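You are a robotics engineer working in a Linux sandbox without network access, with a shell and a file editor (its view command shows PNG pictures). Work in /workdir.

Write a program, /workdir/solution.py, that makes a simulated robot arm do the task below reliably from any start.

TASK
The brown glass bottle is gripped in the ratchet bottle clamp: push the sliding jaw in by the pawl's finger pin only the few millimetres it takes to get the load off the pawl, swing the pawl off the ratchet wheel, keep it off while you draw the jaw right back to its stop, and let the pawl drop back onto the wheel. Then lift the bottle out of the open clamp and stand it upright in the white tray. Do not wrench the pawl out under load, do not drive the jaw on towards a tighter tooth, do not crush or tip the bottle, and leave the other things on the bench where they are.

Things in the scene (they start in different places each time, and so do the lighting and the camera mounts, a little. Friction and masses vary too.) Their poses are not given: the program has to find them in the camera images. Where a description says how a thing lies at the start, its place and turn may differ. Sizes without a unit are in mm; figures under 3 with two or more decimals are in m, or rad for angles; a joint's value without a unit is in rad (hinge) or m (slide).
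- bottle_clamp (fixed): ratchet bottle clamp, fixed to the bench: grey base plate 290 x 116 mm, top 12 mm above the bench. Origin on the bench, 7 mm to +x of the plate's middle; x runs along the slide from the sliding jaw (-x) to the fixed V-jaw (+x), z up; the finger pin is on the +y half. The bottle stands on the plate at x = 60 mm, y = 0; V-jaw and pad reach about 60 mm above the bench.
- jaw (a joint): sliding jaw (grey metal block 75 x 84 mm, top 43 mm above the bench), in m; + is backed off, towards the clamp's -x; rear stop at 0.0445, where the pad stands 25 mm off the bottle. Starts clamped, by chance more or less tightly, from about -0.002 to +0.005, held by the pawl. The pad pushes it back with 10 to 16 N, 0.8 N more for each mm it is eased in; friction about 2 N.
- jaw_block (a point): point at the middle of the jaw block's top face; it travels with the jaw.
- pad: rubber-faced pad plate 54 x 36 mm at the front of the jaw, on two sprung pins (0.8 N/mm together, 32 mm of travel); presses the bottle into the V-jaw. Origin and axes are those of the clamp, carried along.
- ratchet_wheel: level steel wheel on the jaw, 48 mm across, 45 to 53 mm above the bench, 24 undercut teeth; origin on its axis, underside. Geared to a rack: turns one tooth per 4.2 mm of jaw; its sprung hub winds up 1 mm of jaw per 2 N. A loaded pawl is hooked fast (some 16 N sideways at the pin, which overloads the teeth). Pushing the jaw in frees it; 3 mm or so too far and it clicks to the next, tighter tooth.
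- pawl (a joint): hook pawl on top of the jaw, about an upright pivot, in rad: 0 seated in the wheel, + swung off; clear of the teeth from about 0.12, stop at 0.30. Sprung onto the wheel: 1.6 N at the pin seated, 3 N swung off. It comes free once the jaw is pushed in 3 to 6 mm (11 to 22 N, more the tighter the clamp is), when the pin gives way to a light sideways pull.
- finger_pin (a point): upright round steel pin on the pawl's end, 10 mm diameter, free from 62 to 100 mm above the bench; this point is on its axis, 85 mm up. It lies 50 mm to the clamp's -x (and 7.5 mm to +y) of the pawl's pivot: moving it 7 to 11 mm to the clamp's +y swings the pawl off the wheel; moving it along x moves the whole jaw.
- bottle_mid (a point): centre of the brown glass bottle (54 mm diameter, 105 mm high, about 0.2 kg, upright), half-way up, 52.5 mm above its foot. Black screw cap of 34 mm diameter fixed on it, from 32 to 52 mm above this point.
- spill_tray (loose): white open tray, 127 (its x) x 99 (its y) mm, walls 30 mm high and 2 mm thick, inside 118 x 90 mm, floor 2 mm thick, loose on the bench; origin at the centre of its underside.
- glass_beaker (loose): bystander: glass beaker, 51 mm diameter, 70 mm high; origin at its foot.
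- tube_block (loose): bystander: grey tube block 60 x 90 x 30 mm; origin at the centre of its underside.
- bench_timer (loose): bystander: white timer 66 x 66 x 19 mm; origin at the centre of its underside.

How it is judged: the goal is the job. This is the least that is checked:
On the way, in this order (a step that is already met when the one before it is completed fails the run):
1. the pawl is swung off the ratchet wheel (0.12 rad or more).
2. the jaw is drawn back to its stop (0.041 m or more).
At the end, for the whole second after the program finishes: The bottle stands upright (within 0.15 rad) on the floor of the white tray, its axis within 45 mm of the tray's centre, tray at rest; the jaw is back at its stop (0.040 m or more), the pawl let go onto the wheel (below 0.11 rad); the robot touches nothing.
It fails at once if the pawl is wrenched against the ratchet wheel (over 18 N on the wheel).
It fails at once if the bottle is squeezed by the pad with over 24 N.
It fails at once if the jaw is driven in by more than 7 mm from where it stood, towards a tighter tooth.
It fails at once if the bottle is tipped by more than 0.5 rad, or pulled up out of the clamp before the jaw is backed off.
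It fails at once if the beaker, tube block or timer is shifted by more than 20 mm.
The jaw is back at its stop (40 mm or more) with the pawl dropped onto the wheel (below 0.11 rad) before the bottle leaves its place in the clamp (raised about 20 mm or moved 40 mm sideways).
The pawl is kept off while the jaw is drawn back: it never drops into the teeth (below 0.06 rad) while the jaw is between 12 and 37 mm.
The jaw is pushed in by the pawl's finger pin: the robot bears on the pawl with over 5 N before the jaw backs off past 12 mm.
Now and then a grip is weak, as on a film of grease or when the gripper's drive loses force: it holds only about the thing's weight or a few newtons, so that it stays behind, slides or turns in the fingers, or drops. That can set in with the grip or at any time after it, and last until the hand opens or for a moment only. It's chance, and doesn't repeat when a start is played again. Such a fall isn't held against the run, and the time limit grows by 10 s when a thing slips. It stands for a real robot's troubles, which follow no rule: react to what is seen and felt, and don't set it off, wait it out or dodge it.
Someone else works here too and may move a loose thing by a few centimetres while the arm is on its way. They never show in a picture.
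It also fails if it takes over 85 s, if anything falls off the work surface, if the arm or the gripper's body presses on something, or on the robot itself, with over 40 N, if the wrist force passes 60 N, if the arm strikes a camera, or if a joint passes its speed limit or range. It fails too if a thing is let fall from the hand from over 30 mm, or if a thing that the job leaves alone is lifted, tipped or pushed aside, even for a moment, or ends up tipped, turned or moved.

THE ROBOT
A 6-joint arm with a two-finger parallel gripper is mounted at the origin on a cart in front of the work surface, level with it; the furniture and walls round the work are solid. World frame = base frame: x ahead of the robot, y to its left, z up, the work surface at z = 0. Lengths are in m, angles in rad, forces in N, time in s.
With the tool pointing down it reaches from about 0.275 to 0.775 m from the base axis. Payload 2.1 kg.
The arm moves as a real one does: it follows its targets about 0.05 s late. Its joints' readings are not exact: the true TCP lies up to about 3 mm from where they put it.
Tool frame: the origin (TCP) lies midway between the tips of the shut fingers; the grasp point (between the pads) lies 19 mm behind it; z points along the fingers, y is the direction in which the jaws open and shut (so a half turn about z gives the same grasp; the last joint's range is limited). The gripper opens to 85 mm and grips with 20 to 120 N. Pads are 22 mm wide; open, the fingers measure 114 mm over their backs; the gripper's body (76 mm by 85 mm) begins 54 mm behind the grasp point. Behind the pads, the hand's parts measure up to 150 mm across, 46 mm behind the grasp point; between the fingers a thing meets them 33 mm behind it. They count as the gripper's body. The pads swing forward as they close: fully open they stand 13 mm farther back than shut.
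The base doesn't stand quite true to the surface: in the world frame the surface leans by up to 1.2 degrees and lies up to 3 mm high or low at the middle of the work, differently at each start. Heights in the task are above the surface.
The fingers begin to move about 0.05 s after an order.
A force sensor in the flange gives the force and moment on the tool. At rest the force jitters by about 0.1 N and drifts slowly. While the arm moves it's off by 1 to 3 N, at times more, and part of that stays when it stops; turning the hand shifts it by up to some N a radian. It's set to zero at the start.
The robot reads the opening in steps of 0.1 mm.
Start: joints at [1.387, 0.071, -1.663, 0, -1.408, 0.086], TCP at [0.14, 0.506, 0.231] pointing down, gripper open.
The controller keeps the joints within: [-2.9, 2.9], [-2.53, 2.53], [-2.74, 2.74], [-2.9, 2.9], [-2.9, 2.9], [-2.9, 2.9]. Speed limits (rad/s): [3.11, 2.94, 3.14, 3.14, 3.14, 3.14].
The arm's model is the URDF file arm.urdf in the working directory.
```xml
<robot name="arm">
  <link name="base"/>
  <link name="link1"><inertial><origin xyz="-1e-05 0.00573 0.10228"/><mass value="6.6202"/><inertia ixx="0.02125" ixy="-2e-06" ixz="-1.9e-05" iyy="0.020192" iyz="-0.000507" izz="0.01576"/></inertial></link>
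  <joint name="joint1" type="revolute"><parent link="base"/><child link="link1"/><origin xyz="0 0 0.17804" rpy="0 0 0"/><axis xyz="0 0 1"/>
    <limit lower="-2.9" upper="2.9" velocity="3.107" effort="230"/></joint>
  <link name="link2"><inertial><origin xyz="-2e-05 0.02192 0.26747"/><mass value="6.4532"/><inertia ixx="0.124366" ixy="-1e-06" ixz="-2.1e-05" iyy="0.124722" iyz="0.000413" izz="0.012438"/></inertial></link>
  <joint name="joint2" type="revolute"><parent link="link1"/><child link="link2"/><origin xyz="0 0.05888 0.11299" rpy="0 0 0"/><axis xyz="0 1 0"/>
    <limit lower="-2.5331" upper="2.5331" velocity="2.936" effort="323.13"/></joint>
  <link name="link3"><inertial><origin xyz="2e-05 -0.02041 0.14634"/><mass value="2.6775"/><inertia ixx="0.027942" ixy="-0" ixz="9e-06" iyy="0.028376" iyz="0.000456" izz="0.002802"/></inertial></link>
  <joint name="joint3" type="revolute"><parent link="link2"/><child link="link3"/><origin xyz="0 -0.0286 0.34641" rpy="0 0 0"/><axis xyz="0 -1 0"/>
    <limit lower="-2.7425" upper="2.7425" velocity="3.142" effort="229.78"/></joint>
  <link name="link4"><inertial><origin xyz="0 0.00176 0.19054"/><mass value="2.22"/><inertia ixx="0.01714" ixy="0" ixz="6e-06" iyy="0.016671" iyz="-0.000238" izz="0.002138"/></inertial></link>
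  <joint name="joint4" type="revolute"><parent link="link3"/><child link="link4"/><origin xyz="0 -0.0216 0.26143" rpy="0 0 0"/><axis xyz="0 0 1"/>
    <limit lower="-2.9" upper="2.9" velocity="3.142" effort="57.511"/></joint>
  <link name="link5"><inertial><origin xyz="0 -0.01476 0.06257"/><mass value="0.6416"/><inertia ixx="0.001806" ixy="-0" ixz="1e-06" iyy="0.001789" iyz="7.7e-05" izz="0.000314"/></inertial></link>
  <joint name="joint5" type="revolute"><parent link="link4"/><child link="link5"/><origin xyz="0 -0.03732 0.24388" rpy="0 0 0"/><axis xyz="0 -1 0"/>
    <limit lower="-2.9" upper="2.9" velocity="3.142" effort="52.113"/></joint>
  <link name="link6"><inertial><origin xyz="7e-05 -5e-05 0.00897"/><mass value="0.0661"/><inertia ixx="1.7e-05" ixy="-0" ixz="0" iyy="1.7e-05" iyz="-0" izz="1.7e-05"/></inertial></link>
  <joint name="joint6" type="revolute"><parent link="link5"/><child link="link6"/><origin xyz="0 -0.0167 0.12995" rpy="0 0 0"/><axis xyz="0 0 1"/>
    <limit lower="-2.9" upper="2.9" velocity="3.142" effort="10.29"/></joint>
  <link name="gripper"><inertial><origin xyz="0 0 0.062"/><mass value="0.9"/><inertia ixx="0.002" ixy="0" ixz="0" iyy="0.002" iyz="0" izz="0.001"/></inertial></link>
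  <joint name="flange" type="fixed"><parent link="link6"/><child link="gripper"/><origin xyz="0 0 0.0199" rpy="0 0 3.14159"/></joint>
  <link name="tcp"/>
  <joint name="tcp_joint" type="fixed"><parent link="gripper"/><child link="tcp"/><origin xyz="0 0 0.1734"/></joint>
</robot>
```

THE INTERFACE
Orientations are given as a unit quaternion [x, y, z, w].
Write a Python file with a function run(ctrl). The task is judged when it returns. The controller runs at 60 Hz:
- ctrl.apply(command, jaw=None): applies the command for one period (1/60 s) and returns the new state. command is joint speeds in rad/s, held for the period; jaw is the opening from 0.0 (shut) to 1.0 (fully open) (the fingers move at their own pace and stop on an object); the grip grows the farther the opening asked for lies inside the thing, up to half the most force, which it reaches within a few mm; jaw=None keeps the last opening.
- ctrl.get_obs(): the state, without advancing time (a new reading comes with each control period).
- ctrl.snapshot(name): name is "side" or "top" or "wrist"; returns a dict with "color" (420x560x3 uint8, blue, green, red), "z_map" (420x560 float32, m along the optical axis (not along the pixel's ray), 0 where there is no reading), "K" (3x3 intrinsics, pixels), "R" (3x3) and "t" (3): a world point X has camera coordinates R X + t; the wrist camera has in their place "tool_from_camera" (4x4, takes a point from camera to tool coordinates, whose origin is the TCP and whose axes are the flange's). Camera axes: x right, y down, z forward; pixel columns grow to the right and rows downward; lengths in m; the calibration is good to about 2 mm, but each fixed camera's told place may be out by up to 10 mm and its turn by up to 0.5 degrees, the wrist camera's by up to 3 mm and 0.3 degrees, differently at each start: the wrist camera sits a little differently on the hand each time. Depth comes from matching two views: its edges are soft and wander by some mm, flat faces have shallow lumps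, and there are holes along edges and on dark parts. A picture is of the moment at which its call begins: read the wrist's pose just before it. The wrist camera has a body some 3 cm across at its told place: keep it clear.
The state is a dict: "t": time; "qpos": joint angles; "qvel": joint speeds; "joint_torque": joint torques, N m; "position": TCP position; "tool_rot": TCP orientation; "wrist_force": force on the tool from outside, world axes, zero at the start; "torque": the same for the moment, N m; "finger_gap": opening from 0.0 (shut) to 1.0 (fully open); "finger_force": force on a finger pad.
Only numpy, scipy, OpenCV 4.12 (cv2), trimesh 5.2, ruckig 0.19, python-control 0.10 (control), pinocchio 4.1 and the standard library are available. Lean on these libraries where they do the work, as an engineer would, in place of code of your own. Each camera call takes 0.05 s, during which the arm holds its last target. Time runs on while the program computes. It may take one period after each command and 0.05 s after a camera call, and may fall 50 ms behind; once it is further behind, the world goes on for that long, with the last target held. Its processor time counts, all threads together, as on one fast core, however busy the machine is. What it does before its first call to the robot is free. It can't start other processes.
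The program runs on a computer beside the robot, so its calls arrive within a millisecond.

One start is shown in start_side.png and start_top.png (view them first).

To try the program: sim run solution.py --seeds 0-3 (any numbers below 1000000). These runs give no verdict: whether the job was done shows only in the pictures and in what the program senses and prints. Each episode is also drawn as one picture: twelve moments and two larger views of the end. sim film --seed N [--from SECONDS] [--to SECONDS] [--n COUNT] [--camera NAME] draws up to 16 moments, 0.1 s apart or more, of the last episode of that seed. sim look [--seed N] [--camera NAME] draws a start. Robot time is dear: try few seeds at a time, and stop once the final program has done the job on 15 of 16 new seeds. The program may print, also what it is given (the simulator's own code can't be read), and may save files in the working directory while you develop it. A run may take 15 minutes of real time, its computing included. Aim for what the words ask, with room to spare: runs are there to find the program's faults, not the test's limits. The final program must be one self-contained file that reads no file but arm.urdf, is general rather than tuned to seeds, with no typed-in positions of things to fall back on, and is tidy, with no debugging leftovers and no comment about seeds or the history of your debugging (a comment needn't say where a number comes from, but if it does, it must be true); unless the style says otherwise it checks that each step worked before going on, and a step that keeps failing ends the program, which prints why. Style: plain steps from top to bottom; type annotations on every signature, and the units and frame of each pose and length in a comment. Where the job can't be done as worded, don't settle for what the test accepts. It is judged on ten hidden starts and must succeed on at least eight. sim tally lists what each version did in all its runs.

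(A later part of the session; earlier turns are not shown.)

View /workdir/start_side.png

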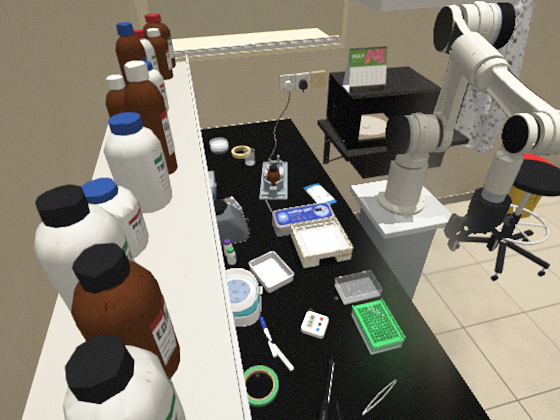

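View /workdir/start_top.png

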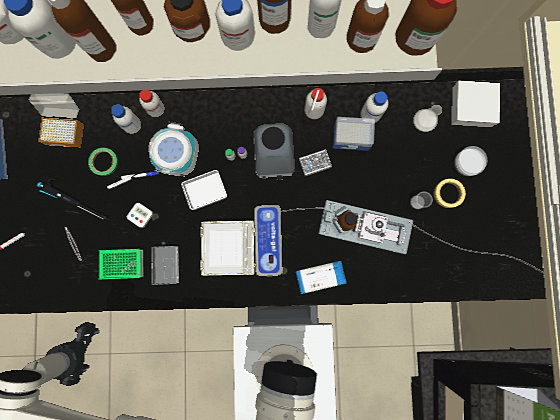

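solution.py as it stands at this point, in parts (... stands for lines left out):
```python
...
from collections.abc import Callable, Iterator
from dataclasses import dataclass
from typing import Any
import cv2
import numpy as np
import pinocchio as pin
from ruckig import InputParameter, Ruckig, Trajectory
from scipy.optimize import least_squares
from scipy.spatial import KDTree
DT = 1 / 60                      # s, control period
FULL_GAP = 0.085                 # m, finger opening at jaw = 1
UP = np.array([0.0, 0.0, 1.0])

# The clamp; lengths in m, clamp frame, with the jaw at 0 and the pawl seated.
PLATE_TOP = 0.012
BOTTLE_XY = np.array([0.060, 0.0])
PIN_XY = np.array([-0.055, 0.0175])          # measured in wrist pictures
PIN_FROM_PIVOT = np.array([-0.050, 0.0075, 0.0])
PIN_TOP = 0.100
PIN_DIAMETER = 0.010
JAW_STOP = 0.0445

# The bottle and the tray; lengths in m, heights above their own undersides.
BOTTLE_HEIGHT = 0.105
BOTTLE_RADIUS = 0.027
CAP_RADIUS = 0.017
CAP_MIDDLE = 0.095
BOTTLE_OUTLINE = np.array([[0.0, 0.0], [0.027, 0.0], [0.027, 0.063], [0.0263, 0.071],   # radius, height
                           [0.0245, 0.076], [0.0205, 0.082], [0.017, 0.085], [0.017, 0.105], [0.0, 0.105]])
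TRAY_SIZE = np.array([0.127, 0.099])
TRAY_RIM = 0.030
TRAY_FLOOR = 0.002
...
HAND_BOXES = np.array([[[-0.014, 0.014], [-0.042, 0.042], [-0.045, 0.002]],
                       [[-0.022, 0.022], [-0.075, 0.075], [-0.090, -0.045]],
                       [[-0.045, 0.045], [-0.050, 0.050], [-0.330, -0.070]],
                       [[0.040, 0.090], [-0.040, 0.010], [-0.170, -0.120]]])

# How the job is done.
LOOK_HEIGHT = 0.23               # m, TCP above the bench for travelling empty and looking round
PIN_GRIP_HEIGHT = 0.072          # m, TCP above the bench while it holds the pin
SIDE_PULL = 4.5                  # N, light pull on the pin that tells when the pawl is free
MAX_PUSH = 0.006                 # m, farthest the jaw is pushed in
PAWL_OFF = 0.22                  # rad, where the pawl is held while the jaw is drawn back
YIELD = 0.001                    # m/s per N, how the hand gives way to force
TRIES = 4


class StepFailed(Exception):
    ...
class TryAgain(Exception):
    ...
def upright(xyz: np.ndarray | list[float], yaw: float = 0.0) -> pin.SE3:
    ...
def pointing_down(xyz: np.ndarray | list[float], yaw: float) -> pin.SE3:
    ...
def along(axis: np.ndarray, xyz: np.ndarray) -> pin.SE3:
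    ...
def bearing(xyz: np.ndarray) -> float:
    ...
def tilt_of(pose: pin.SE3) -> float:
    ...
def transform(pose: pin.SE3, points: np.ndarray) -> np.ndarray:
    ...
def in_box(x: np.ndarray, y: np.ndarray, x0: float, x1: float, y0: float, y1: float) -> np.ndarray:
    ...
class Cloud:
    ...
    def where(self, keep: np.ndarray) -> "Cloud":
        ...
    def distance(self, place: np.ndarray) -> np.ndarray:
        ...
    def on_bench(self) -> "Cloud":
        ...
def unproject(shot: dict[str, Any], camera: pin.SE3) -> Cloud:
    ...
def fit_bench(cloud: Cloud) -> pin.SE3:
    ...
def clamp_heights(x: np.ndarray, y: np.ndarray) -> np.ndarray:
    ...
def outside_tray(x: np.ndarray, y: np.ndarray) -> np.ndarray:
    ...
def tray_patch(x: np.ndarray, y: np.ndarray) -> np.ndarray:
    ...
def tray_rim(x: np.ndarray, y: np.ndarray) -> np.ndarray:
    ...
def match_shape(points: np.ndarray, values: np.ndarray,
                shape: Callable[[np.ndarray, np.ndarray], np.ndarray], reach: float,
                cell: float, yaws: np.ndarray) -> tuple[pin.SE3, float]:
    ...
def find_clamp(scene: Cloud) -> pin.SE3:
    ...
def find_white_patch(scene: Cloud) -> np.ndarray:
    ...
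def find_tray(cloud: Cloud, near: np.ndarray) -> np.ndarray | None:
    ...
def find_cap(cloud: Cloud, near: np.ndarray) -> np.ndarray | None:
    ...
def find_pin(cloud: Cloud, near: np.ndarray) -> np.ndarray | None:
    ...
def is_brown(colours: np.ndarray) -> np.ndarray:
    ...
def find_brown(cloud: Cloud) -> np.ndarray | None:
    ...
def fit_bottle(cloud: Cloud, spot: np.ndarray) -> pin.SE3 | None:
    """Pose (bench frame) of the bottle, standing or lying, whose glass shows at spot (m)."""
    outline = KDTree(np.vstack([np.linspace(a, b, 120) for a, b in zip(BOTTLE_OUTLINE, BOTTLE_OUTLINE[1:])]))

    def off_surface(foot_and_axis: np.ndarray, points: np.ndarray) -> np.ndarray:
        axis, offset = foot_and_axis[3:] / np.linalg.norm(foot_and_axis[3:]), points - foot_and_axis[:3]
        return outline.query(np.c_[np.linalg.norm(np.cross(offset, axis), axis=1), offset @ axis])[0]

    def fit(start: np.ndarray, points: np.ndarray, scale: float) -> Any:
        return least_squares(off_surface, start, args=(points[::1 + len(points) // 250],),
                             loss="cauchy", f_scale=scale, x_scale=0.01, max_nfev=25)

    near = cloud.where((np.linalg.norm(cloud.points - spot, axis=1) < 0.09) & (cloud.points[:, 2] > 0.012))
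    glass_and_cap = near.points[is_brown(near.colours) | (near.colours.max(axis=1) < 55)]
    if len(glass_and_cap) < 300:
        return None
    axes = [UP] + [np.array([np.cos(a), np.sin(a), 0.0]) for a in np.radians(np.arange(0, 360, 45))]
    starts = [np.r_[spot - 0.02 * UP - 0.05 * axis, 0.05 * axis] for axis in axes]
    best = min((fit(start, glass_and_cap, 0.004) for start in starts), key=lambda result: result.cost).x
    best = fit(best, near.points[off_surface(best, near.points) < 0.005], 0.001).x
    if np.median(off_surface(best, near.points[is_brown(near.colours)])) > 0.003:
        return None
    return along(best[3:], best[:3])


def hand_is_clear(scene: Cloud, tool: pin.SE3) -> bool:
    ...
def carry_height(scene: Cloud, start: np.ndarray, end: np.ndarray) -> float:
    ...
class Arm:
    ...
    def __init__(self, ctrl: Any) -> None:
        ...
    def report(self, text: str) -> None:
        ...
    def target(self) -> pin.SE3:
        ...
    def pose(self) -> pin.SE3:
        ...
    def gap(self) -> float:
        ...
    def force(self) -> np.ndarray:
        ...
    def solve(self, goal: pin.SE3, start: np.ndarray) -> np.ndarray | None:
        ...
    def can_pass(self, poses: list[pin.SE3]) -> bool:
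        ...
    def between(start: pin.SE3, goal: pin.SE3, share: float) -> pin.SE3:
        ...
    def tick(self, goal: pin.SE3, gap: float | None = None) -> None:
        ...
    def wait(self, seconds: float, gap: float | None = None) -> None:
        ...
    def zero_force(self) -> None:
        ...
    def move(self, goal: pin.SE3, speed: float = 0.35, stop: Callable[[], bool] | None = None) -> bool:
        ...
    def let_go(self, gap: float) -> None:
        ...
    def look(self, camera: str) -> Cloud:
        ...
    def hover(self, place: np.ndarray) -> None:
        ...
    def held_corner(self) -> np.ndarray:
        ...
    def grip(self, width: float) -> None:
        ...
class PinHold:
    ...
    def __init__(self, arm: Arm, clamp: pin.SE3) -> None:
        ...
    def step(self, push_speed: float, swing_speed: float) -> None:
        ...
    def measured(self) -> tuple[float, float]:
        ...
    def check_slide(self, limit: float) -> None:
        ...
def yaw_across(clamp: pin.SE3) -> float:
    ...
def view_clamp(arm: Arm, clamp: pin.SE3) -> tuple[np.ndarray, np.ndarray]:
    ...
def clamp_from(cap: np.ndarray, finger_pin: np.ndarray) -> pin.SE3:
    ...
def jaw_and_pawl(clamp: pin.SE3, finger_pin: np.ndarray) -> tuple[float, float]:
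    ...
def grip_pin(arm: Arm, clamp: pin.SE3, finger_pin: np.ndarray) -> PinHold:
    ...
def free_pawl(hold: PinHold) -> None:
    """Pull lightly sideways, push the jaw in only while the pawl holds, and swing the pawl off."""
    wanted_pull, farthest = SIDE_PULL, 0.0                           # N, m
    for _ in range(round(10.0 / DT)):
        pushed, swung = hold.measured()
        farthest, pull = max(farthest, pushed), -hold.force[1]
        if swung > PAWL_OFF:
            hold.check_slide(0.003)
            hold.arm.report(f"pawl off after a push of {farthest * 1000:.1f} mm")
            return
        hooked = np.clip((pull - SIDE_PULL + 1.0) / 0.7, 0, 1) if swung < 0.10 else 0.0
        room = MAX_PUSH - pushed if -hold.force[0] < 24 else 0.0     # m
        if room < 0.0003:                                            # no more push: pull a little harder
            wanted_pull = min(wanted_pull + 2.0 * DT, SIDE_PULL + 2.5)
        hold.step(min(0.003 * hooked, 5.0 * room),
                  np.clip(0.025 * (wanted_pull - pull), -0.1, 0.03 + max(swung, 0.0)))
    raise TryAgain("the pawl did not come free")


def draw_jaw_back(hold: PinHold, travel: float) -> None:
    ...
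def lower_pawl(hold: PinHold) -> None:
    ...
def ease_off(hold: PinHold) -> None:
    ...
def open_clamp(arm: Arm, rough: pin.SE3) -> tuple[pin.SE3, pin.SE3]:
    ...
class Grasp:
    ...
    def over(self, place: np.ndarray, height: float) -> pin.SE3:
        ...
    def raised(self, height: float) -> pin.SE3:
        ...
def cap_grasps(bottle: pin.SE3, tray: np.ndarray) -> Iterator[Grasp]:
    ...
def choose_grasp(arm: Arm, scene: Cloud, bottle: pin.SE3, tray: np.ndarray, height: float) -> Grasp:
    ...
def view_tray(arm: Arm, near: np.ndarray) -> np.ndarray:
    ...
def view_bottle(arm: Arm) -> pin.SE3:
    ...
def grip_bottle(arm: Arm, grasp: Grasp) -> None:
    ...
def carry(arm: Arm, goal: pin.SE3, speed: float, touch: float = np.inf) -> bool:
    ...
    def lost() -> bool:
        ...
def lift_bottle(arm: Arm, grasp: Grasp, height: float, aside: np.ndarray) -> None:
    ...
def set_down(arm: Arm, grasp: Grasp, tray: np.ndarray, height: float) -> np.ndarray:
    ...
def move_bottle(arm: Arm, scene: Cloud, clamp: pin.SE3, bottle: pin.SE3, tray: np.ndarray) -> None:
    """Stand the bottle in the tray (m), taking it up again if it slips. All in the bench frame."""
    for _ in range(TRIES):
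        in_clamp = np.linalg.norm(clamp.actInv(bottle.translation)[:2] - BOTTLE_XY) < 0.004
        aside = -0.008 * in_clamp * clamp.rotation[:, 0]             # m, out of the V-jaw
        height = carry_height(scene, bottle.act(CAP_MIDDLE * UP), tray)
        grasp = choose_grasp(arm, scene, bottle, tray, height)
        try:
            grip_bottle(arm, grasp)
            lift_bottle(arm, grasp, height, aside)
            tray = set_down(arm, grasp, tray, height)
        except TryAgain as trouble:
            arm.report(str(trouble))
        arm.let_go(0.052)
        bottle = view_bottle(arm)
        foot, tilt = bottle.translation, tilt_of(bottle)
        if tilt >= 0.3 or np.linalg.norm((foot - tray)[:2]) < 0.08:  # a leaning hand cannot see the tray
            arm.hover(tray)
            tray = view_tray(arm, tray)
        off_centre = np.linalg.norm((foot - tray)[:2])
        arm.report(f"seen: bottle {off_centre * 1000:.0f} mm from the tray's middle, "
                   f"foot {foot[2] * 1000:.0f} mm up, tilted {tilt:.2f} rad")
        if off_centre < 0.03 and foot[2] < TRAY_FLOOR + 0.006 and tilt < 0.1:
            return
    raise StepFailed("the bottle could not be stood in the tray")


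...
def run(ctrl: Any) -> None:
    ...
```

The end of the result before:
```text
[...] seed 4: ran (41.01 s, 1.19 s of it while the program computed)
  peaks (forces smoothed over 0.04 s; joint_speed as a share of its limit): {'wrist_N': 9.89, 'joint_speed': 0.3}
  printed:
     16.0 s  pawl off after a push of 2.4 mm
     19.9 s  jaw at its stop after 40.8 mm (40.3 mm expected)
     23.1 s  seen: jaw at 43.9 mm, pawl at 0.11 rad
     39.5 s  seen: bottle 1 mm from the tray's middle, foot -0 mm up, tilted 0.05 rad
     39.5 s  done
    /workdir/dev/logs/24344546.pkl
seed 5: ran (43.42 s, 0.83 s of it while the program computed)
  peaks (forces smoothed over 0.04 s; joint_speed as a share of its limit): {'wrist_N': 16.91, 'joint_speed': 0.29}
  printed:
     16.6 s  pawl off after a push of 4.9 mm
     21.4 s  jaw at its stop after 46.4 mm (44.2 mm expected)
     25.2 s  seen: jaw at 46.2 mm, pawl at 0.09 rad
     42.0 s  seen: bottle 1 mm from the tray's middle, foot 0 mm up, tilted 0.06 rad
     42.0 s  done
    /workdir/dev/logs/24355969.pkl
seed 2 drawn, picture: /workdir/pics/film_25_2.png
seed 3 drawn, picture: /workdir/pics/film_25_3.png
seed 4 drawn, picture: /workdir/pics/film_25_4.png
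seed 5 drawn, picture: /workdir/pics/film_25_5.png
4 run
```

```bash
cd /workdir/dev; cat > a7.py <<'E'
from t import *
import pickle,sys,time
ims=[]
for f in sys.argv[1:]:
  log,shots,N=pickle.load(open(f,'rb'));F=pin.SE3(N['F'])
  P=np.array([F.actInv(l['position']) for l in log]);ff=np.array([l['finger_force'] for l in log]);i=np.nonzero((ff>30)&(P[:,0]<0))[0]
  print(f,'pawl by tcp',(P[i[-1],1]-P[i[0]+30,1])/.05)
  for n,o,s in shots[-3:-1]:
    tool=F.inverse()*pin.SE3(pin.Quaternion(o['tool_rot']).matrix(),o['position']);cam=tool*pin.SE3(s['tool_from_camera'])
    c=unproject(s,cam).on_bench();sp=find_brown(c);t=time.process_time();b=fit_bottle(c,sp);print(b.translation.round(4),b.rotation[:,2].round(3),time.process_time()-t)
    k=(c.distance(sp)<.06)&(c.points[:,2]>.098);face=c.points[k&(abs(c.points[:,2]-np.percentile(c.points[k,2],70))<.002)]
    cc,r=cv2.minEnclosingCircle(face[:,:2].astype(np.float32)*1000);cap=np.r_[np.array(cc)/1000,np.median(face[:,2])];print('  cap',cap.round(4),b.act(.105*UP).round(4))
  Q=c.points-cap+.105*UP;r=np.hypot(Q[:,0],Q[:,1]);k=(r<.04)&(Q[:,2]>-.005);im=np.zeros((720,260,3),np.uint8)
  im[(690-Q[k,2]*6000).astype(int).clip(0,719),(r[k]*6000).astype(int)]=np.where(is_brown(c.colours[k])[:,None],(0,140,255),(255,255,255))
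  cv2.polylines(im,[np.c_[BOTTLE_OUTLINE[:,0]*6000,690-BOTTLE_OUTLINE[:,1]*6000].astype(np.int32)],False,(0,255,0));ims.append(im)
cv2.imwrite('../m.png',np.hstack(ims))
E
python a7.py logs/24356819.pkl logs/24339620.pkl logs/24344546.pkl logs/24355969.pkl
```

View /workdir/m.png

View /workdir/pics/film_25_5.png

```text
logs/24356819.pkl pawl by tcp 0.08211124539364928
[0.5677 0.0589 0.0011] [-0.011  0.032  0.999] 0.7308082309999997
  cap [0.5672 0.0605 0.1059] [0.5666 0.0622 0.106 ]
[0.5686 0.0583 0.0012] [-0.02   0.034  0.999] 0.741504634
  cap [0.5674 0.0607 0.1059] [0.5665 0.0618 0.1061]
logs/24339620.pkl pawl by tcp 0.09357201228082354
[ 0.513  -0.0635 -0.0015] [-0.038  0.016  0.999] 0.7758193330000003
  cap [ 0.5097 -0.0631  0.1033] [ 0.5089 -0.0618  0.1034]
[ 0.5131 -0.0644 -0.0018] [-0.043  0.025  0.999] 0.7612818610000005
  cap [ 0.5097 -0.0626  0.1031] [ 0.5086 -0.0618  0.1031]
logs/24344546.pkl pawl by tcp 0.105014743404983
[ 3.865e-01  4.000e-03 -3.000e-04] [-0.045  0.025  0.999] 0.9983518830000007
  cap [0.383  0.0061 0.1047] [0.3818 0.0067 0.1046]
[ 3.86e-01  4.80e-03 -2.00e-04] [-0.043  0.016  0.999] 0.8446318069999998
  cap [0.3828 0.0059 0.1047] [0.3815 0.0065 0.1047]
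logs/24355969.pkl pawl by tcp 0.0785210339864266
[5.233e-01 4.340e-02 2.000e-04] [-0.021  0.054  0.998] 0.7896028630000007
  cap [0.522  0.0478 0.1051] [0.5211 0.0491 0.1051]
[5.233e-01 4.340e-02 4.000e-04] [-0.022  0.056  0.998] 0.7496309199999995
  cap [0.5217 0.0476 0.1051] [0.5209 0.0493 0.1052]
```

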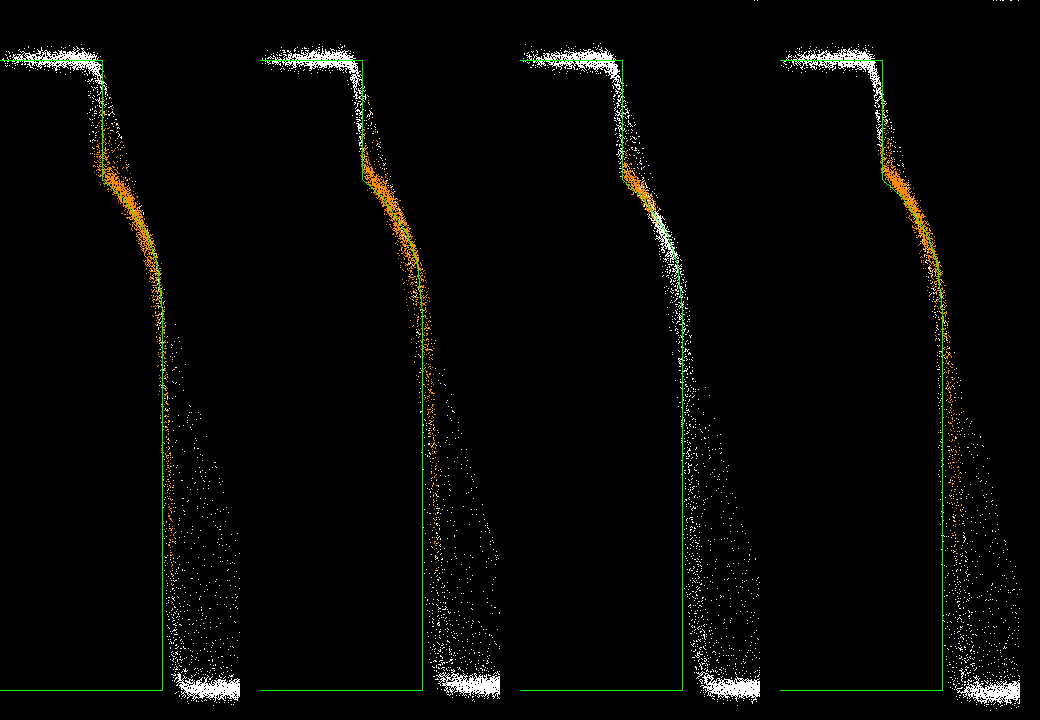

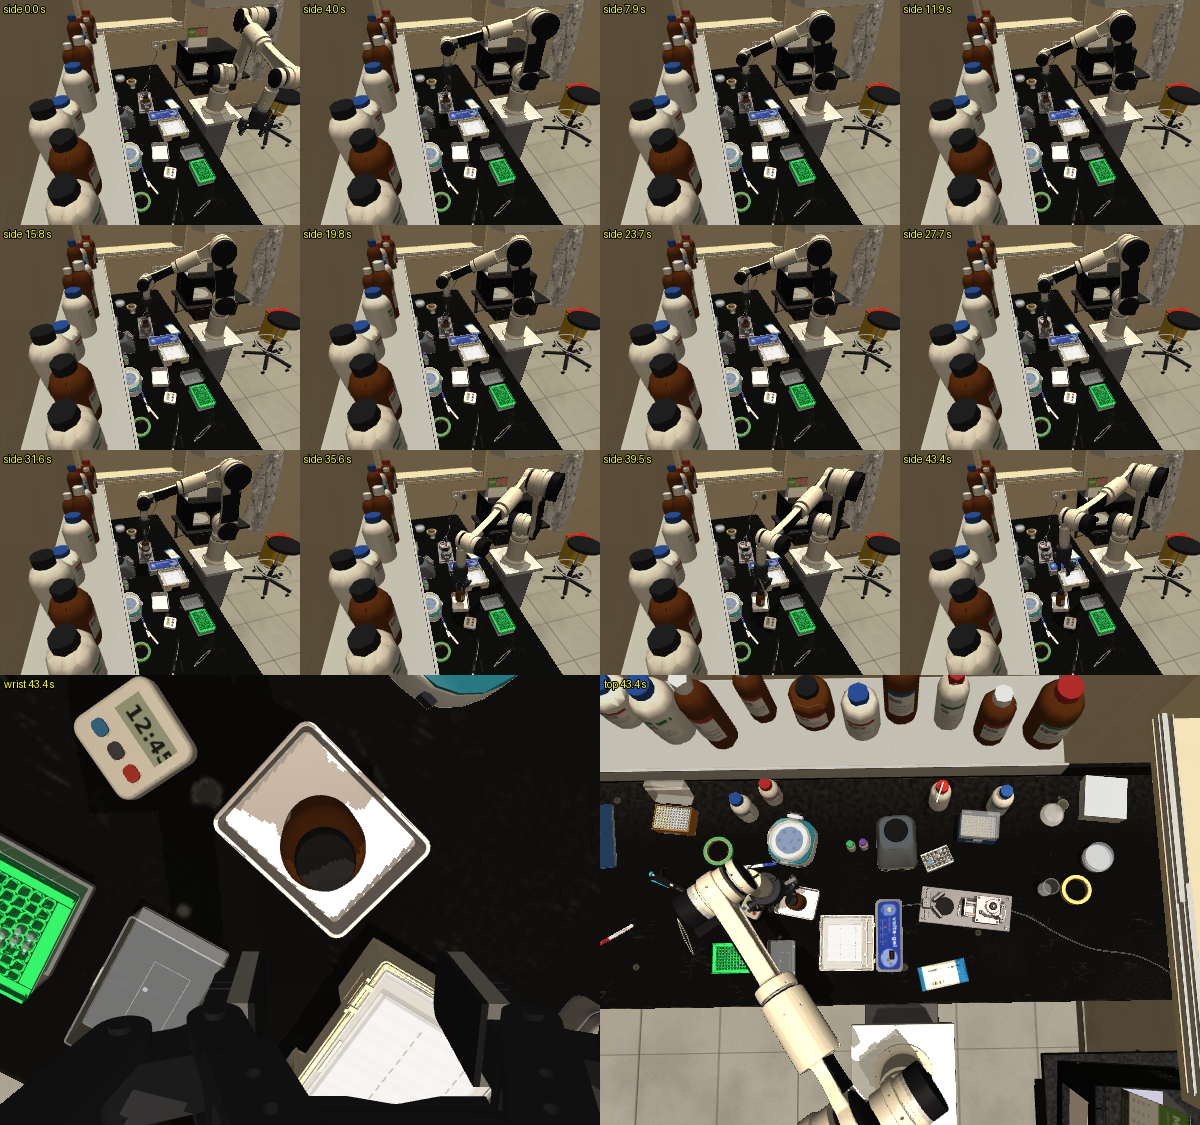

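```bash
cd /workdir/dev; cat > a8.py <<'E'
from t import *
import pickle,sys
ims=[]
for f in sys.argv[1:]:
  log,shots,N=pickle.load(open(f,'rb'));F=pin.SE3(N['F']);row=[]
  v=[]
  for n,o,s in shots[2:]:
    if n!='wrist':continue
    tool=F.inverse()*pin.SE3(pin.Quaternion(o['tool_rot']).matrix(),o['position']);cam=tool*pin.SE3(s['tool_from_camera'])
    if tool.translation[0]<0 and tool.translation[2]>.15: v.append((s,cam))
  for (s,cam),x0 in ((v[1],-.075),(v[-1],-.117)):
    p=find_pin(unproject(s,cam),np.array([-.078,.02]))
    X,Y=np.meshgrid(x0+np.arange(450)*.0002,.04-np.arange(400)*.0002);Q=transform(cam.inverse(),np.c_[X.ravel(),Y.ravel(),np.full(X.size,.053)])@s['K'].T
    im=cv2.remap(s['color'],(Q[:,0]/Q[:,2]).reshape(X.shape).astype('f4'),(Q[:,1]/Q[:,2]).reshape(X.shape).astype('f4'),cv2.INTER_CUBIC);row.append(im)
    # plate's far edge gives the true yaw
    c=unproject(s,cam);k=(c.colours.min(1)>70)&(abs(c.points[:,2]-.01)<.006)&(c.points[:,1]<-.045)&(c.points[:,1]>-.066);P=c.points[k]
    xs=np.arange(-.13,.12,.01);ys=[np.percentile(P[abs(P[:,0]-x)<.005,1],3) for x in xs];a=np.polyfit(xs,ys,1)
    print(f,'yaw err',round(a[0],4),'pin',(p*1e3).round(1),'pin from edge',round((p[1]-np.polyval(a,p[0]))*1e3,2))
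  ims.append(np.vstack(row))
cv2.imwrite('../m.png',np.hstack(ims[:4]))
E
python a8.py logs/24356819.pkl logs/24339620.pkl logs/24344546.pkl logs/24355969.pkl logs/23909321.pkl logs/23923731.pkl logs/23909846.pkl logs/23924802.pkl
```

View /workdir/m.png

```text
logs/24356819.pkl yaw err -0.0027 pin [-56.9  17.6 101. ] pin from edge 73.92
logs/24356819.pkl yaw err -0.0013 pin [-98.5  22.  100.9] pin from edge 78.35
logs/24339620.pkl yaw err -0.0086 pin [-59.   17.2 100.6] pin from edge 73.67
logs/24339620.pkl yaw err -0.0084 pin [-97.8  21.6 100.2] pin from edge 77.89
logs/24344546.pkl yaw err -0.0161 pin [-59.3  17.7 100.7] pin from edge 73.78
logs/24344546.pkl yaw err -0.0153 pin [-97.5  23.4 100.8] pin from edge 78.85
logs/24355969.pkl yaw err 0.0045 pin [-55.3  17.5 101.7] pin from edge 74.35
logs/24355969.pkl yaw err 0.0047 pin [-100.3   22.1  101.6] pin from edge 78.97
logs/23909321.pkl yaw err -0.0161 pin [-56.2  17.6 100.8] pin from edge 74.09
logs/23909321.pkl yaw err -0.0147 pin [-97.7  22.1 100.7] pin from edge 78.26
logs/23923731.pkl yaw err -0.0084 pin [-57.2  17.8 100.8] pin from edge 73.74
logs/23923731.pkl yaw err -0.0081 pin [-98.4  22.6 100.8] pin from edge 78.23
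logs/23909846.pkl yaw err -0.0096 pin [-58.4  17.6 100.5] pin from edge 73.82
logs/23909846.pkl yaw err -0.0095 pin [-97.7  21.9 100.2] pin from edge 77.85
logs/23924802.pkl yaw err -0.0045 pin [-59.2  16.7 100.5] pin from edge 73.7
logs/23924802.pkl yaw err -0.0047 pin [-98.4  21.5 100.7] pin from edge 78.38
```

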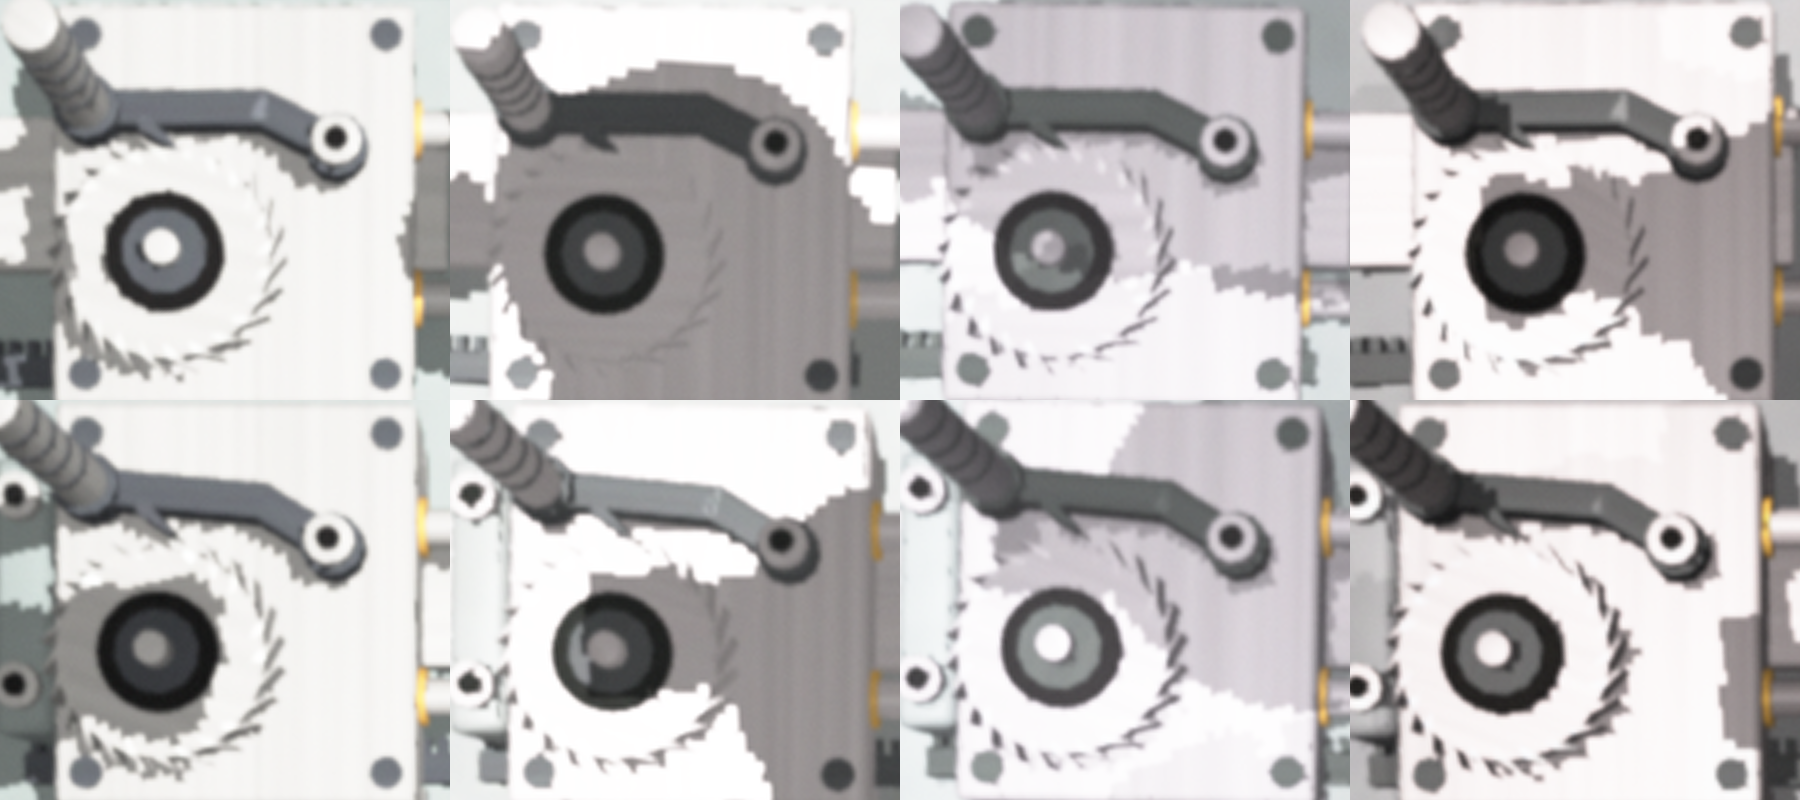

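```bash
cd /workdir; python - <<'E'
s=open('solution.py').read()
def rep(a,b):
    global s
    assert s.count(a)==1,a
    s=s.replace(a,b)
rep("PIN_XY = np.array([-0.055, 0.0175])  ","PIN_XY = np.array([-0.055, 0.0168])  ")
rep("MAX_PUSH = 0.006   ","MIN_PUSH = 0.003                 # m, how far the jaw is pushed in before the pin is pulled\nMAX_PUSH = 0.006   ")
rep('''    """Pull lightly sideways, push the jaw in only while the pawl holds, and swing the pawl off."""
''','''    """Push the jaw in a little, then only while the pawl holds against a light pull; swing it off."""
    for _ in range(round(2.5 / DT)):
        if hold.measured()[0] > MIN_PUSH - 0.0003:                   # the arm runs on by the rest
            break
        hold.step(0.003, np.clip(0.015 * (1.0 + hold.force[1]), -0.05, 0.05))
''')
rep('''    return along(best[3:], best[:3])
''','''    bottle = along(best[3:], best[:3])
    if tilt_of(bottle) < 0.12:                                       # soft depth edges feign a slight tilt
        return upright(bottle.act(CAP_MIDDLE * UP) - CAP_MIDDLE * UP)
    return bottle
''')
rep('''        arm.report(f"seen: bottle {off_centre * 1000:.0f} mm from the tray's middle, "
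                   f"foot {foot[2] * 1000:.0f} mm up, tilted {tilt:.2f} rad")
        if off_centre < 0.03 and foot[2] < TRAY_FLOOR + 0.006 and tilt < 0.1:
''','''        stands = tilt < 0.12
        arm.report(f"seen: bottle {'upright' if stands else f'tilted {tilt:.2f} rad'}, foot "
                   f"{off_centre * 1000:.0f} mm from the tray's middle and {foot[2] * 1000:.0f} mm up")
        if stands and off_centre < 0.04 and foot[2] < TRAY_FLOOR + 0.006:
''')
open('solution.py','w').write(s)
E
cat > dev/mk.sh <<'E'
#!/bin/bash
# usage: mk.sh name 'condition on p (tcp), o (obs)' seconds
cat /workdir/solution.py /workdir/dev/log.py > /workdir/dev/$1.py
cat >> /workdir/dev/$1.py <<F
def HOOK(s):
    o=s.log[-1];p=o['position']
    if s.hook is None and o['finger_force']>50 and ($2): s.hook=o['t'];print('INJECT',o['t'],p.round(3))
    if s.hook is not None and o['t']<s.hook+$3: return ${4:-0.47}
    return s.j
F
E
chmod +x dev/mk.sh; dev/mk.sh i1 "o['finger_gap']>.3 and p[1]>0.0" 0.25; dev/mk.sh i2 "o['finger_gap']>.3 and p[1]>.11" 0.25
sim run dev/i1.py --seeds 6-7; sim run dev/i2.py --seeds 8-9
```

```text
seed 6: ran (36.12 s, 1.22 s of it while the program computed)
  peaks (forces smoothed over 0.04 s; joint_speed as a share of its limit): {'wrist_N': 11.39, 'joint_speed': 0.31}
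  printed:
     14.1 s  pawl off after a push of 3.5 mm
     17.9 s  jaw at its stop after 40.5 mm (40.6 mm expected)
     21.6 s  seen: jaw at 43.5 mm, pawl at 0.08 rad
    INJECT 29.375 [0.53  0.001 0.178]
     29.8 s  the bottle slipped out of the fingers
     34.2 s  seen: bottle tilted 1.58 rad, foot 125 mm from the tray's middle and 25 mm up
     34.2 s  stopped: there is no room to take the bottle where it is
    /workdir/dev/logs/24548557.pkl
seed 7: ran (37.08 s, 1.1 s of it while the program computed)
  peaks (forces smoothed over 0.04 s; joint_speed as a share of its limit): {'wrist_N': 10.95, 'joint_speed': 0.31}
  printed:
     14.3 s  pawl off after a push of 3.6 mm
     18.4 s  jaw at its stop after 40.4 mm (39.6 mm expected)
     21.9 s  seen: jaw at 44.9 mm, pawl at 0.09 rad
    INJECT 29.8333 [0.534 0.004 0.172]
     30.2 s  the bottle slipped out of the fingers
     35.5 s  seen: bottle tilted 1.58 rad, foot 158 mm from the tray's middle and 26 mm up
     35.5 s  stopped: there is no room to take the bottle where it is
    /workdir/dev/logs/24557198.pkl
seed 6 drawn, picture: /workdir/pics/film_27_6.png
seed 7 drawn, picture: /workdir/pics/film_27_7.png
2 run
seed 8: ran (42.46 s, 3.02 s of it while the program computed)
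  peaks (forces smoothed over 0.04 s; joint_speed as a share of its limit): {'wrist_N': 14.94, 'joint_speed': 0.4}; upsets: ['spill_tray was moved 16 mm at 31.7 s']
  printed:
     15.6 s  pawl off after a push of 3.5 mm
     19.9 s  jaw at its stop after 46.2 mm (45.5 mm expected)
     23.3 s  seen: jaw at 44.1 mm, pawl at 0.10 rad
    INJECT 31.4167 [0.543 0.111 0.176]
     31.8 s  the bottle slipped out of the fingers
     40.7 s  seen: bottle tilted 1.56 rad, foot 106 mm from the tray's middle and 26 mm up
     40.7 s  stopped: there is no room to take the bottle where it is
    /workdir/dev/logs/24691912.pkl
seed 9: ran (37.08 s, 1.22 s of it while the program computed)
  peaks (forces smoothed over 0.04 s; joint_speed as a share of its limit): {'wrist_N': 10.95, 'joint_speed': 0.37}
  printed:
     14.2 s  pawl off after a push of 3.6 mm
     18.3 s  jaw at its stop after 40.4 mm (39.6 mm expected)
     21.8 s  seen: jaw at 44.1 mm, pawl at 0.10 rad
    INJECT 30.3583 [0.559 0.11  0.172]
     30.8 s  the bottle slipped out of the fingers
     35.3 s  seen: bottle tilted 1.57 rad, foot 165 mm from the tray's middle and 25 mm up
     35.3 s  stopped: there is no room to take the bottle where it is
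    /workdir/dev/logs/24670598.pkl
seed 8 drawn, picture: /workdir/pics/film_29_8.png
seed 9 drawn, picture: /workdir/pics/film_29_9.png
2 run
```

```bash
cd /workdir; python -c "
import cv2,numpy as np
im=[cv2.imread(f'pics/film_{n}.png')[675:] for n in ('27_6','27_7','29_8','29_9')]
cv2.imwrite('m.png',np.vstack(im))"
```

View /workdir/m.png

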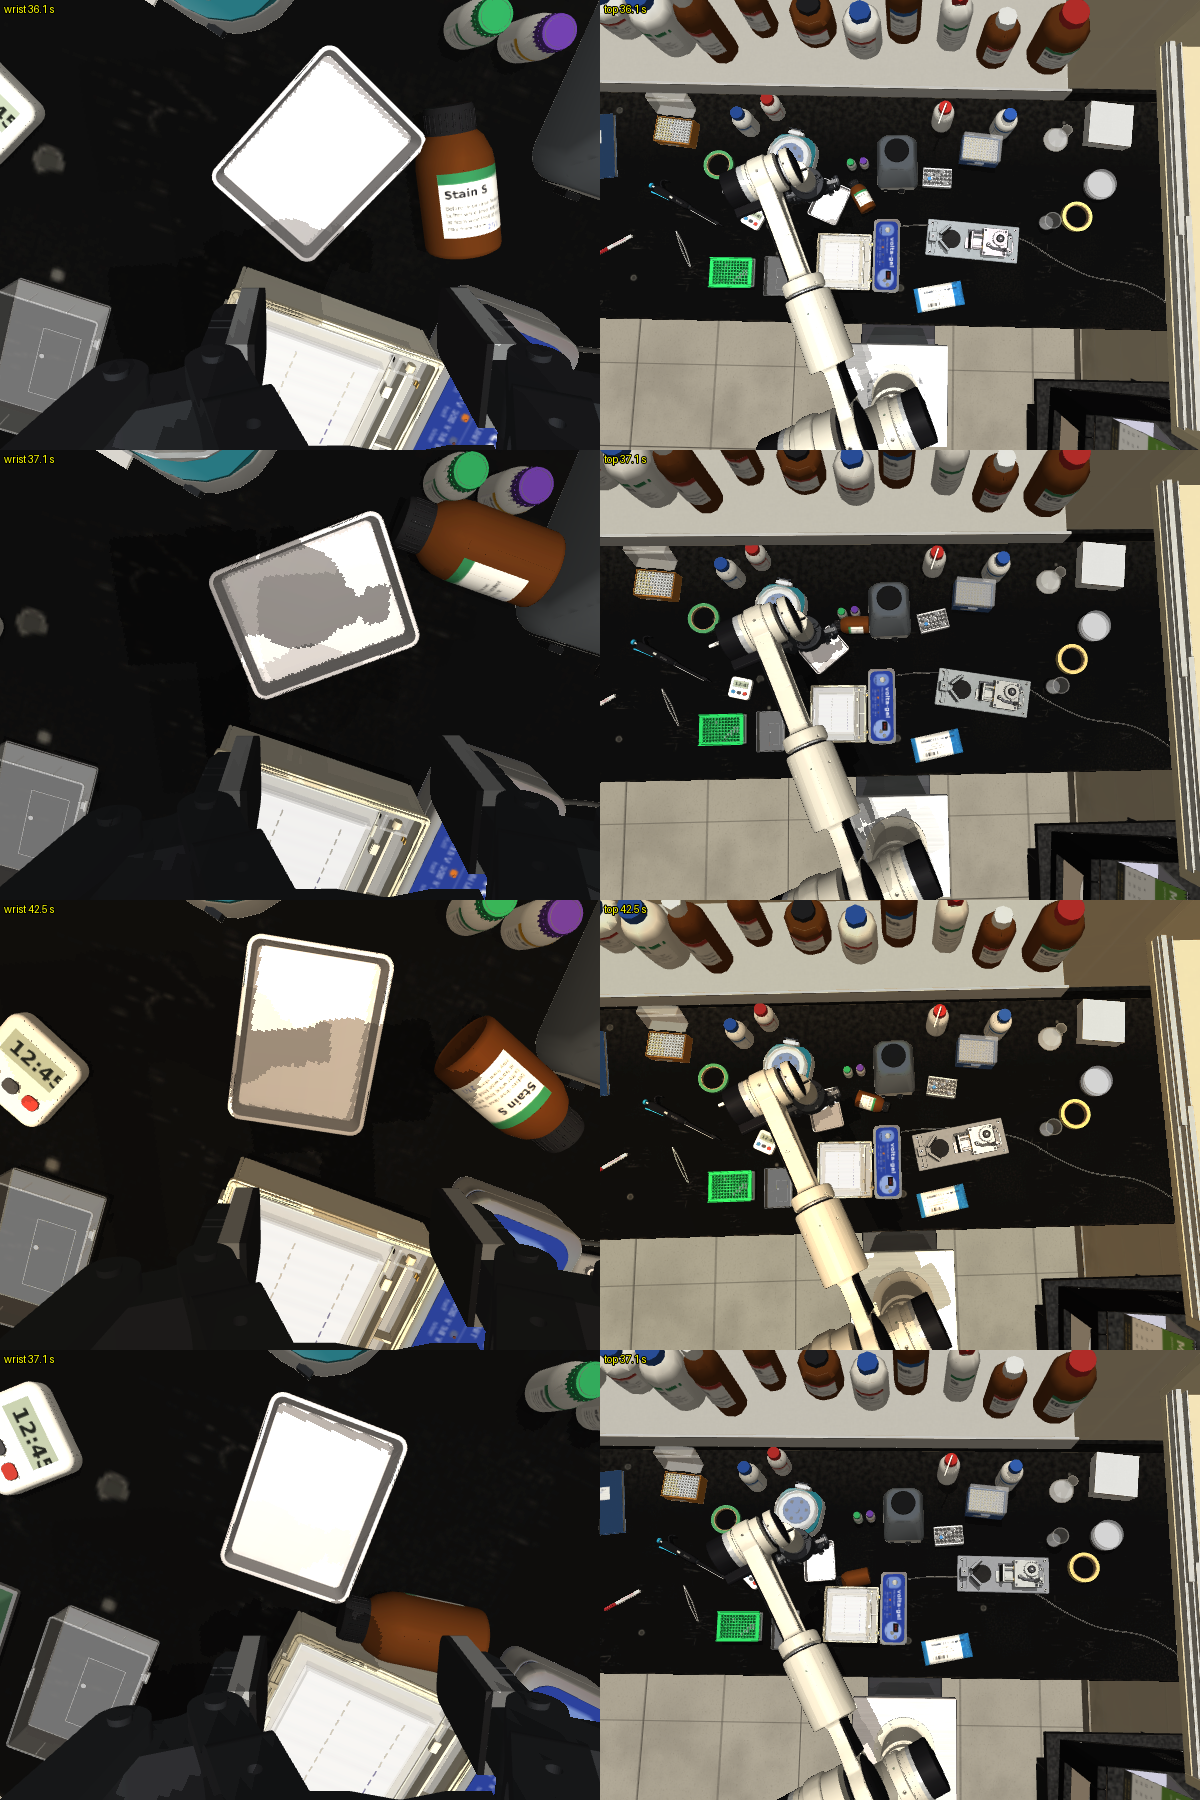

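```bash
cd /workdir; cat > dev/a9.py <<'E'
import sys;sys.path.insert(0,'/workdir')
from solution import *
import pickle
class C:
    def __init__(s,o):s.o=o
    def get_obs(s):return s.o
for f in sys.argv[1:]:
  log,shots,N=pickle.load(open(f,'rb'));F=pin.SE3(N['F'])
  s0=shots[0][2];cam=pin.SE3(s0['R'],s0['t']).inverse();B=fit_bench(unproject(s0,cam));scene=unproject(s0,B.inverse()*cam).on_bench()
  arm=Arm(C(log[-1]));arm.bench=B=along(F.rotation[:,2],(F.translation@F.rotation[:,2])*UP)
  scene=scene.where(scene.distance(B.actInv(F.act(np.r_[BOTTLE_XY,0])))>.047)
  n,o,s=shots[-1];c=unproject(s,B.inverse()*pin.SE3(pin.Quaternion(o['tool_rot']).matrix(),o['position'])*pin.SE3(s['tool_from_camera'])).on_bench()
  b=fit_bottle(c,find_brown(c));tray=find_tray(c,o['position']);print(f,b.translation.round(3),b.rotation[:,2].round(2),tray)
  def cnt(tool,scene=scene):
    p=transform(tool.inverse(),scene.points)[:,None,:];return ((p>HAND_BOXES[:,:,0])&(p<HAND_BOXES[:,:,1])).all(2).sum(0)
  fallen=pin.SE3(pin.rpy.rpyToMatrix(0.0, tilt_of(b), bearing(b.rotation[:,2])), b.translation)
  for sl in (.35,.5,.65,.8,1.,1.15):
    for side in (0,np.pi):
      on=pin.SE3(pin.rpy.rpyToMatrix(0,-sl*1.57,0),CAP_MIDDLE*UP)*pointing_down([0,0,-.006],side);p=fallen*on
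      pl=[int(cnt(upright(tray,bearing(tray)+a)*on).sum()) for a in np.radians([0,45,-45,90,-90])]
      ok=[int(arm.can_pass([pin.SE3(p.rotation,np.r_[p.translation[:2],.23]),p,upright([0,0,.15])*p,upright(tray+.08*UP,bearing(tray)+a)*on,upright(tray,bearing(tray)+a)*on])) for a in np.radians([0,45,-45,90,-90])]
      print('  ',sl,round(side),cnt(p),int(arm.can_pass([p])),pl,ok)
E
python dev/a9.py dev/logs/{24548557,24557198,24691912,24670598}.pkl
```

```text
dev/logs/24548557.pkl [0.563 0.098 0.025] [ 0.86  0.52 -0.02] [0.58615213 0.22356561 0.        ]
   0.35 0 [13 88 15  2] 0 [0, 0, 0, 0, 0] [0, 0, 0, 0, 0]
   0.35 3 [13 88 15  0] 0 [0, 0, 0, 0, 0] [0, 0, 0, 0, 0]
   0.5 0 [10 60  4  0] 0 [0, 0, 0, 0, 0] [0, 0, 0, 0, 0]
   0.5 3 [10 60  4  0] 0 [0, 0, 0, 0, 0] [0, 0, 0, 0, 0]
   0.65 0 [ 8 25  0  0] 1 [0, 0, 0, 0, 0] [0, 0, 0, 0, 0]
   0.65 3 [ 8 25  0  0] 0 [0, 0, 0, 0, 0] [0, 0, 0, 0, 0]
   0.8 0 [ 8 10  0  0] 1 [0, 0, 0, 84, 0] [0, 1, 1, 1, 1]
   0.8 3 [ 8 10  0  0] 0 [130, 0, 0, 94, 0] [0, 0, 0, 0, 0]
   1.0 0 [9 0 0 0] 1 [896, 421, 34, 1127, 0] [0, 1, 1, 1, 1]
   1.0 3 [9 0 0 0] 0 [1094, 464, 74, 1142, 28] [0, 0, 0, 0, 0]
   1.15 0 [8 0 0 0] 1 [1962, 1312, 1166, 756, 948] [0, 1, 0, 1, 1]
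   1.15 3 [8 0 0 0] 1 [2011, 1540, 1294, 977, 1175] [0, 1, 0, 1, 0]
dev/logs/24557198.pkl [0.672 0.076 0.026] [-0.02  1.   -0.  ] [0.59445021 0.21518265 0.        ]
   0.35 0 [  9   0 746 124] 1 [0, 0, 0, 0, 0] [1, 1, 1, 1, 1]
   0.35 3 [  9   0 746   0] 1 [0, 0, 0, 0, 0] [0, 1, 0, 1, 0]
   0.5 0 [ 10   0 199 114] 1 [0, 0, 0, 0, 0] [0, 1, 1, 1, 1]
   0.5 3 [ 10   0 199   0] 1 [0, 0, 0, 0, 0] [0, 1, 0, 1, 0]
   0.65 0 [ 7  0  0 28] 1 [0, 0, 0, 0, 0] [0, 1, 1, 1, 1]
   0.65 3 [7 0 0 0] 1 [0, 0, 0, 9, 0] [0, 1, 0, 1, 0]
   0.8 0 [8 0 0 0] 1 [0, 0, 0, 155, 0] [0, 1, 1, 1, 1]
   0.8 3 [8 0 0 0] 1 [99, 0, 12, 207, 0] [0, 1, 0, 1, 0]
   1.0 0 [14  0  0  0] 1 [847, 379, 79, 1081, 0] [0, 1, 0, 1, 1]
   1.0 3 [14  0  0  0] 1 [1051, 438, 160, 1109, 33] [0, 1, 0, 1, 0]
   1.15 0 [27  2  0  0] 1 [2006, 1245, 1228, 916, 989] [0, 1, 0, 1, 1]
   1.15 3 [27  2  0  0] 1 [2056, 1454, 1310, 1132, 1233] [0, 1, 0, 1, 0]
dev/logs/24691912.pkl [0.623 0.129 0.026] [-0.32 -0.95  0.01] [0.58712495 0.23251364 0.        ]
   0.35 0 [ 15 154   1   0] 1 [0, 0, 0, 0, 0] [1, 1, 1, 0, 1]
   0.35 3 [ 15 154   1   0] 1 [0, 0, 0, 0, 0] [0, 0, 1, 1, 1]
   0.5 0 [ 14 125   0   0] 1 [0, 0, 0, 0, 0] [0, 1, 1, 0, 1]
   0.5 3 [ 14 125   0   0] 1 [0, 0, 0, 0, 0] [0, 0, 1, 1, 1]
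   0.65 0 [15 78  0  0] 1 [0, 0, 0, 0, 0] [0, 1, 1, 0, 1]
   0.65 3 [15 78  0  0] 1 [0, 0, 0, 0, 0] [0, 0, 1, 1, 1]
   0.8 0 [19 74  0  0] 1 [0, 0, 0, 80, 0] [0, 1, 1, 0, 1]
   0.8 3 [19 74  0  0] 1 [107, 0, 0, 80, 0] [0, 0, 1, 1, 1]
   1.0 0 [ 23 116   0   0] 1 [990, 458, 25, 1176, 0] [0, 0, 1, 0, 1]
   1.0 3 [ 23 116   0   0] 1 [1194, 475, 55, 1189, 30] [0, 0, 1, 1, 1]
   1.15 0 [ 28 145   0   0] 1 [1975, 1228, 997, 576, 1002] [0, 0, 0, 0, 1]
   1.15 3 [ 28 145   0   0] 1 [2009, 1402, 1179, 786, 1177] [0, 0, 1, 0, 1]
dev/logs/24670598.pkl [0.525 0.116 0.025] [-0.23  0.97 -0.01] [0.56643968 0.273614   0.        ]
   0.35 0 [ 76 165   0   2] 1 [0, 0, 0, 0, 0] [1, 1, 1, 1, 1]
   0.35 3 [ 76 165   0   0] 1 [0, 0, 0, 0, 0] [0, 1, 0, 1, 0]
   0.5 0 [ 97 162   0   0] 1 [0, 0, 0, 0, 0] [0, 1, 1, 1, 1]
   0.5 3 [ 97 162   0   0] 1 [0, 0, 0, 0, 0] [0, 1, 0, 1, 0]
   0.65 0 [128 107   0   0] 1 [0, 0, 0, 0, 0] [0, 1, 1, 1, 1]
   0.65 3 [128 107   0   0] 1 [0, 0, 0, 0, 0] [0, 1, 0, 1, 0]
   0.8 0 [134  12   0   0] 1 [0, 0, 0, 0, 0] [0, 1, 1, 1, 1]
   0.8 3 [134  12   0   0] 1 [106, 0, 0, 0, 0] [0, 1, 0, 1, 0]
   1.0 0 [117   0   0   0] 1 [993, 656, 0, 947, 0] [0, 1, 0, 1, 1]
   1.0 3 [117   0   0   0] 1 [1213, 667, 6, 972, 14] [0, 1, 0, 1, 0]
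   1.15 0 [116   0   0   0] 1 [2033, 1367, 925, 570, 972] [0, 1, 0, 1, 1]
   1.15 3 [116   0   0   0] 1 [2033, 1571, 1133, 771, 1188] [0, 1, 0, 1, 0]
```

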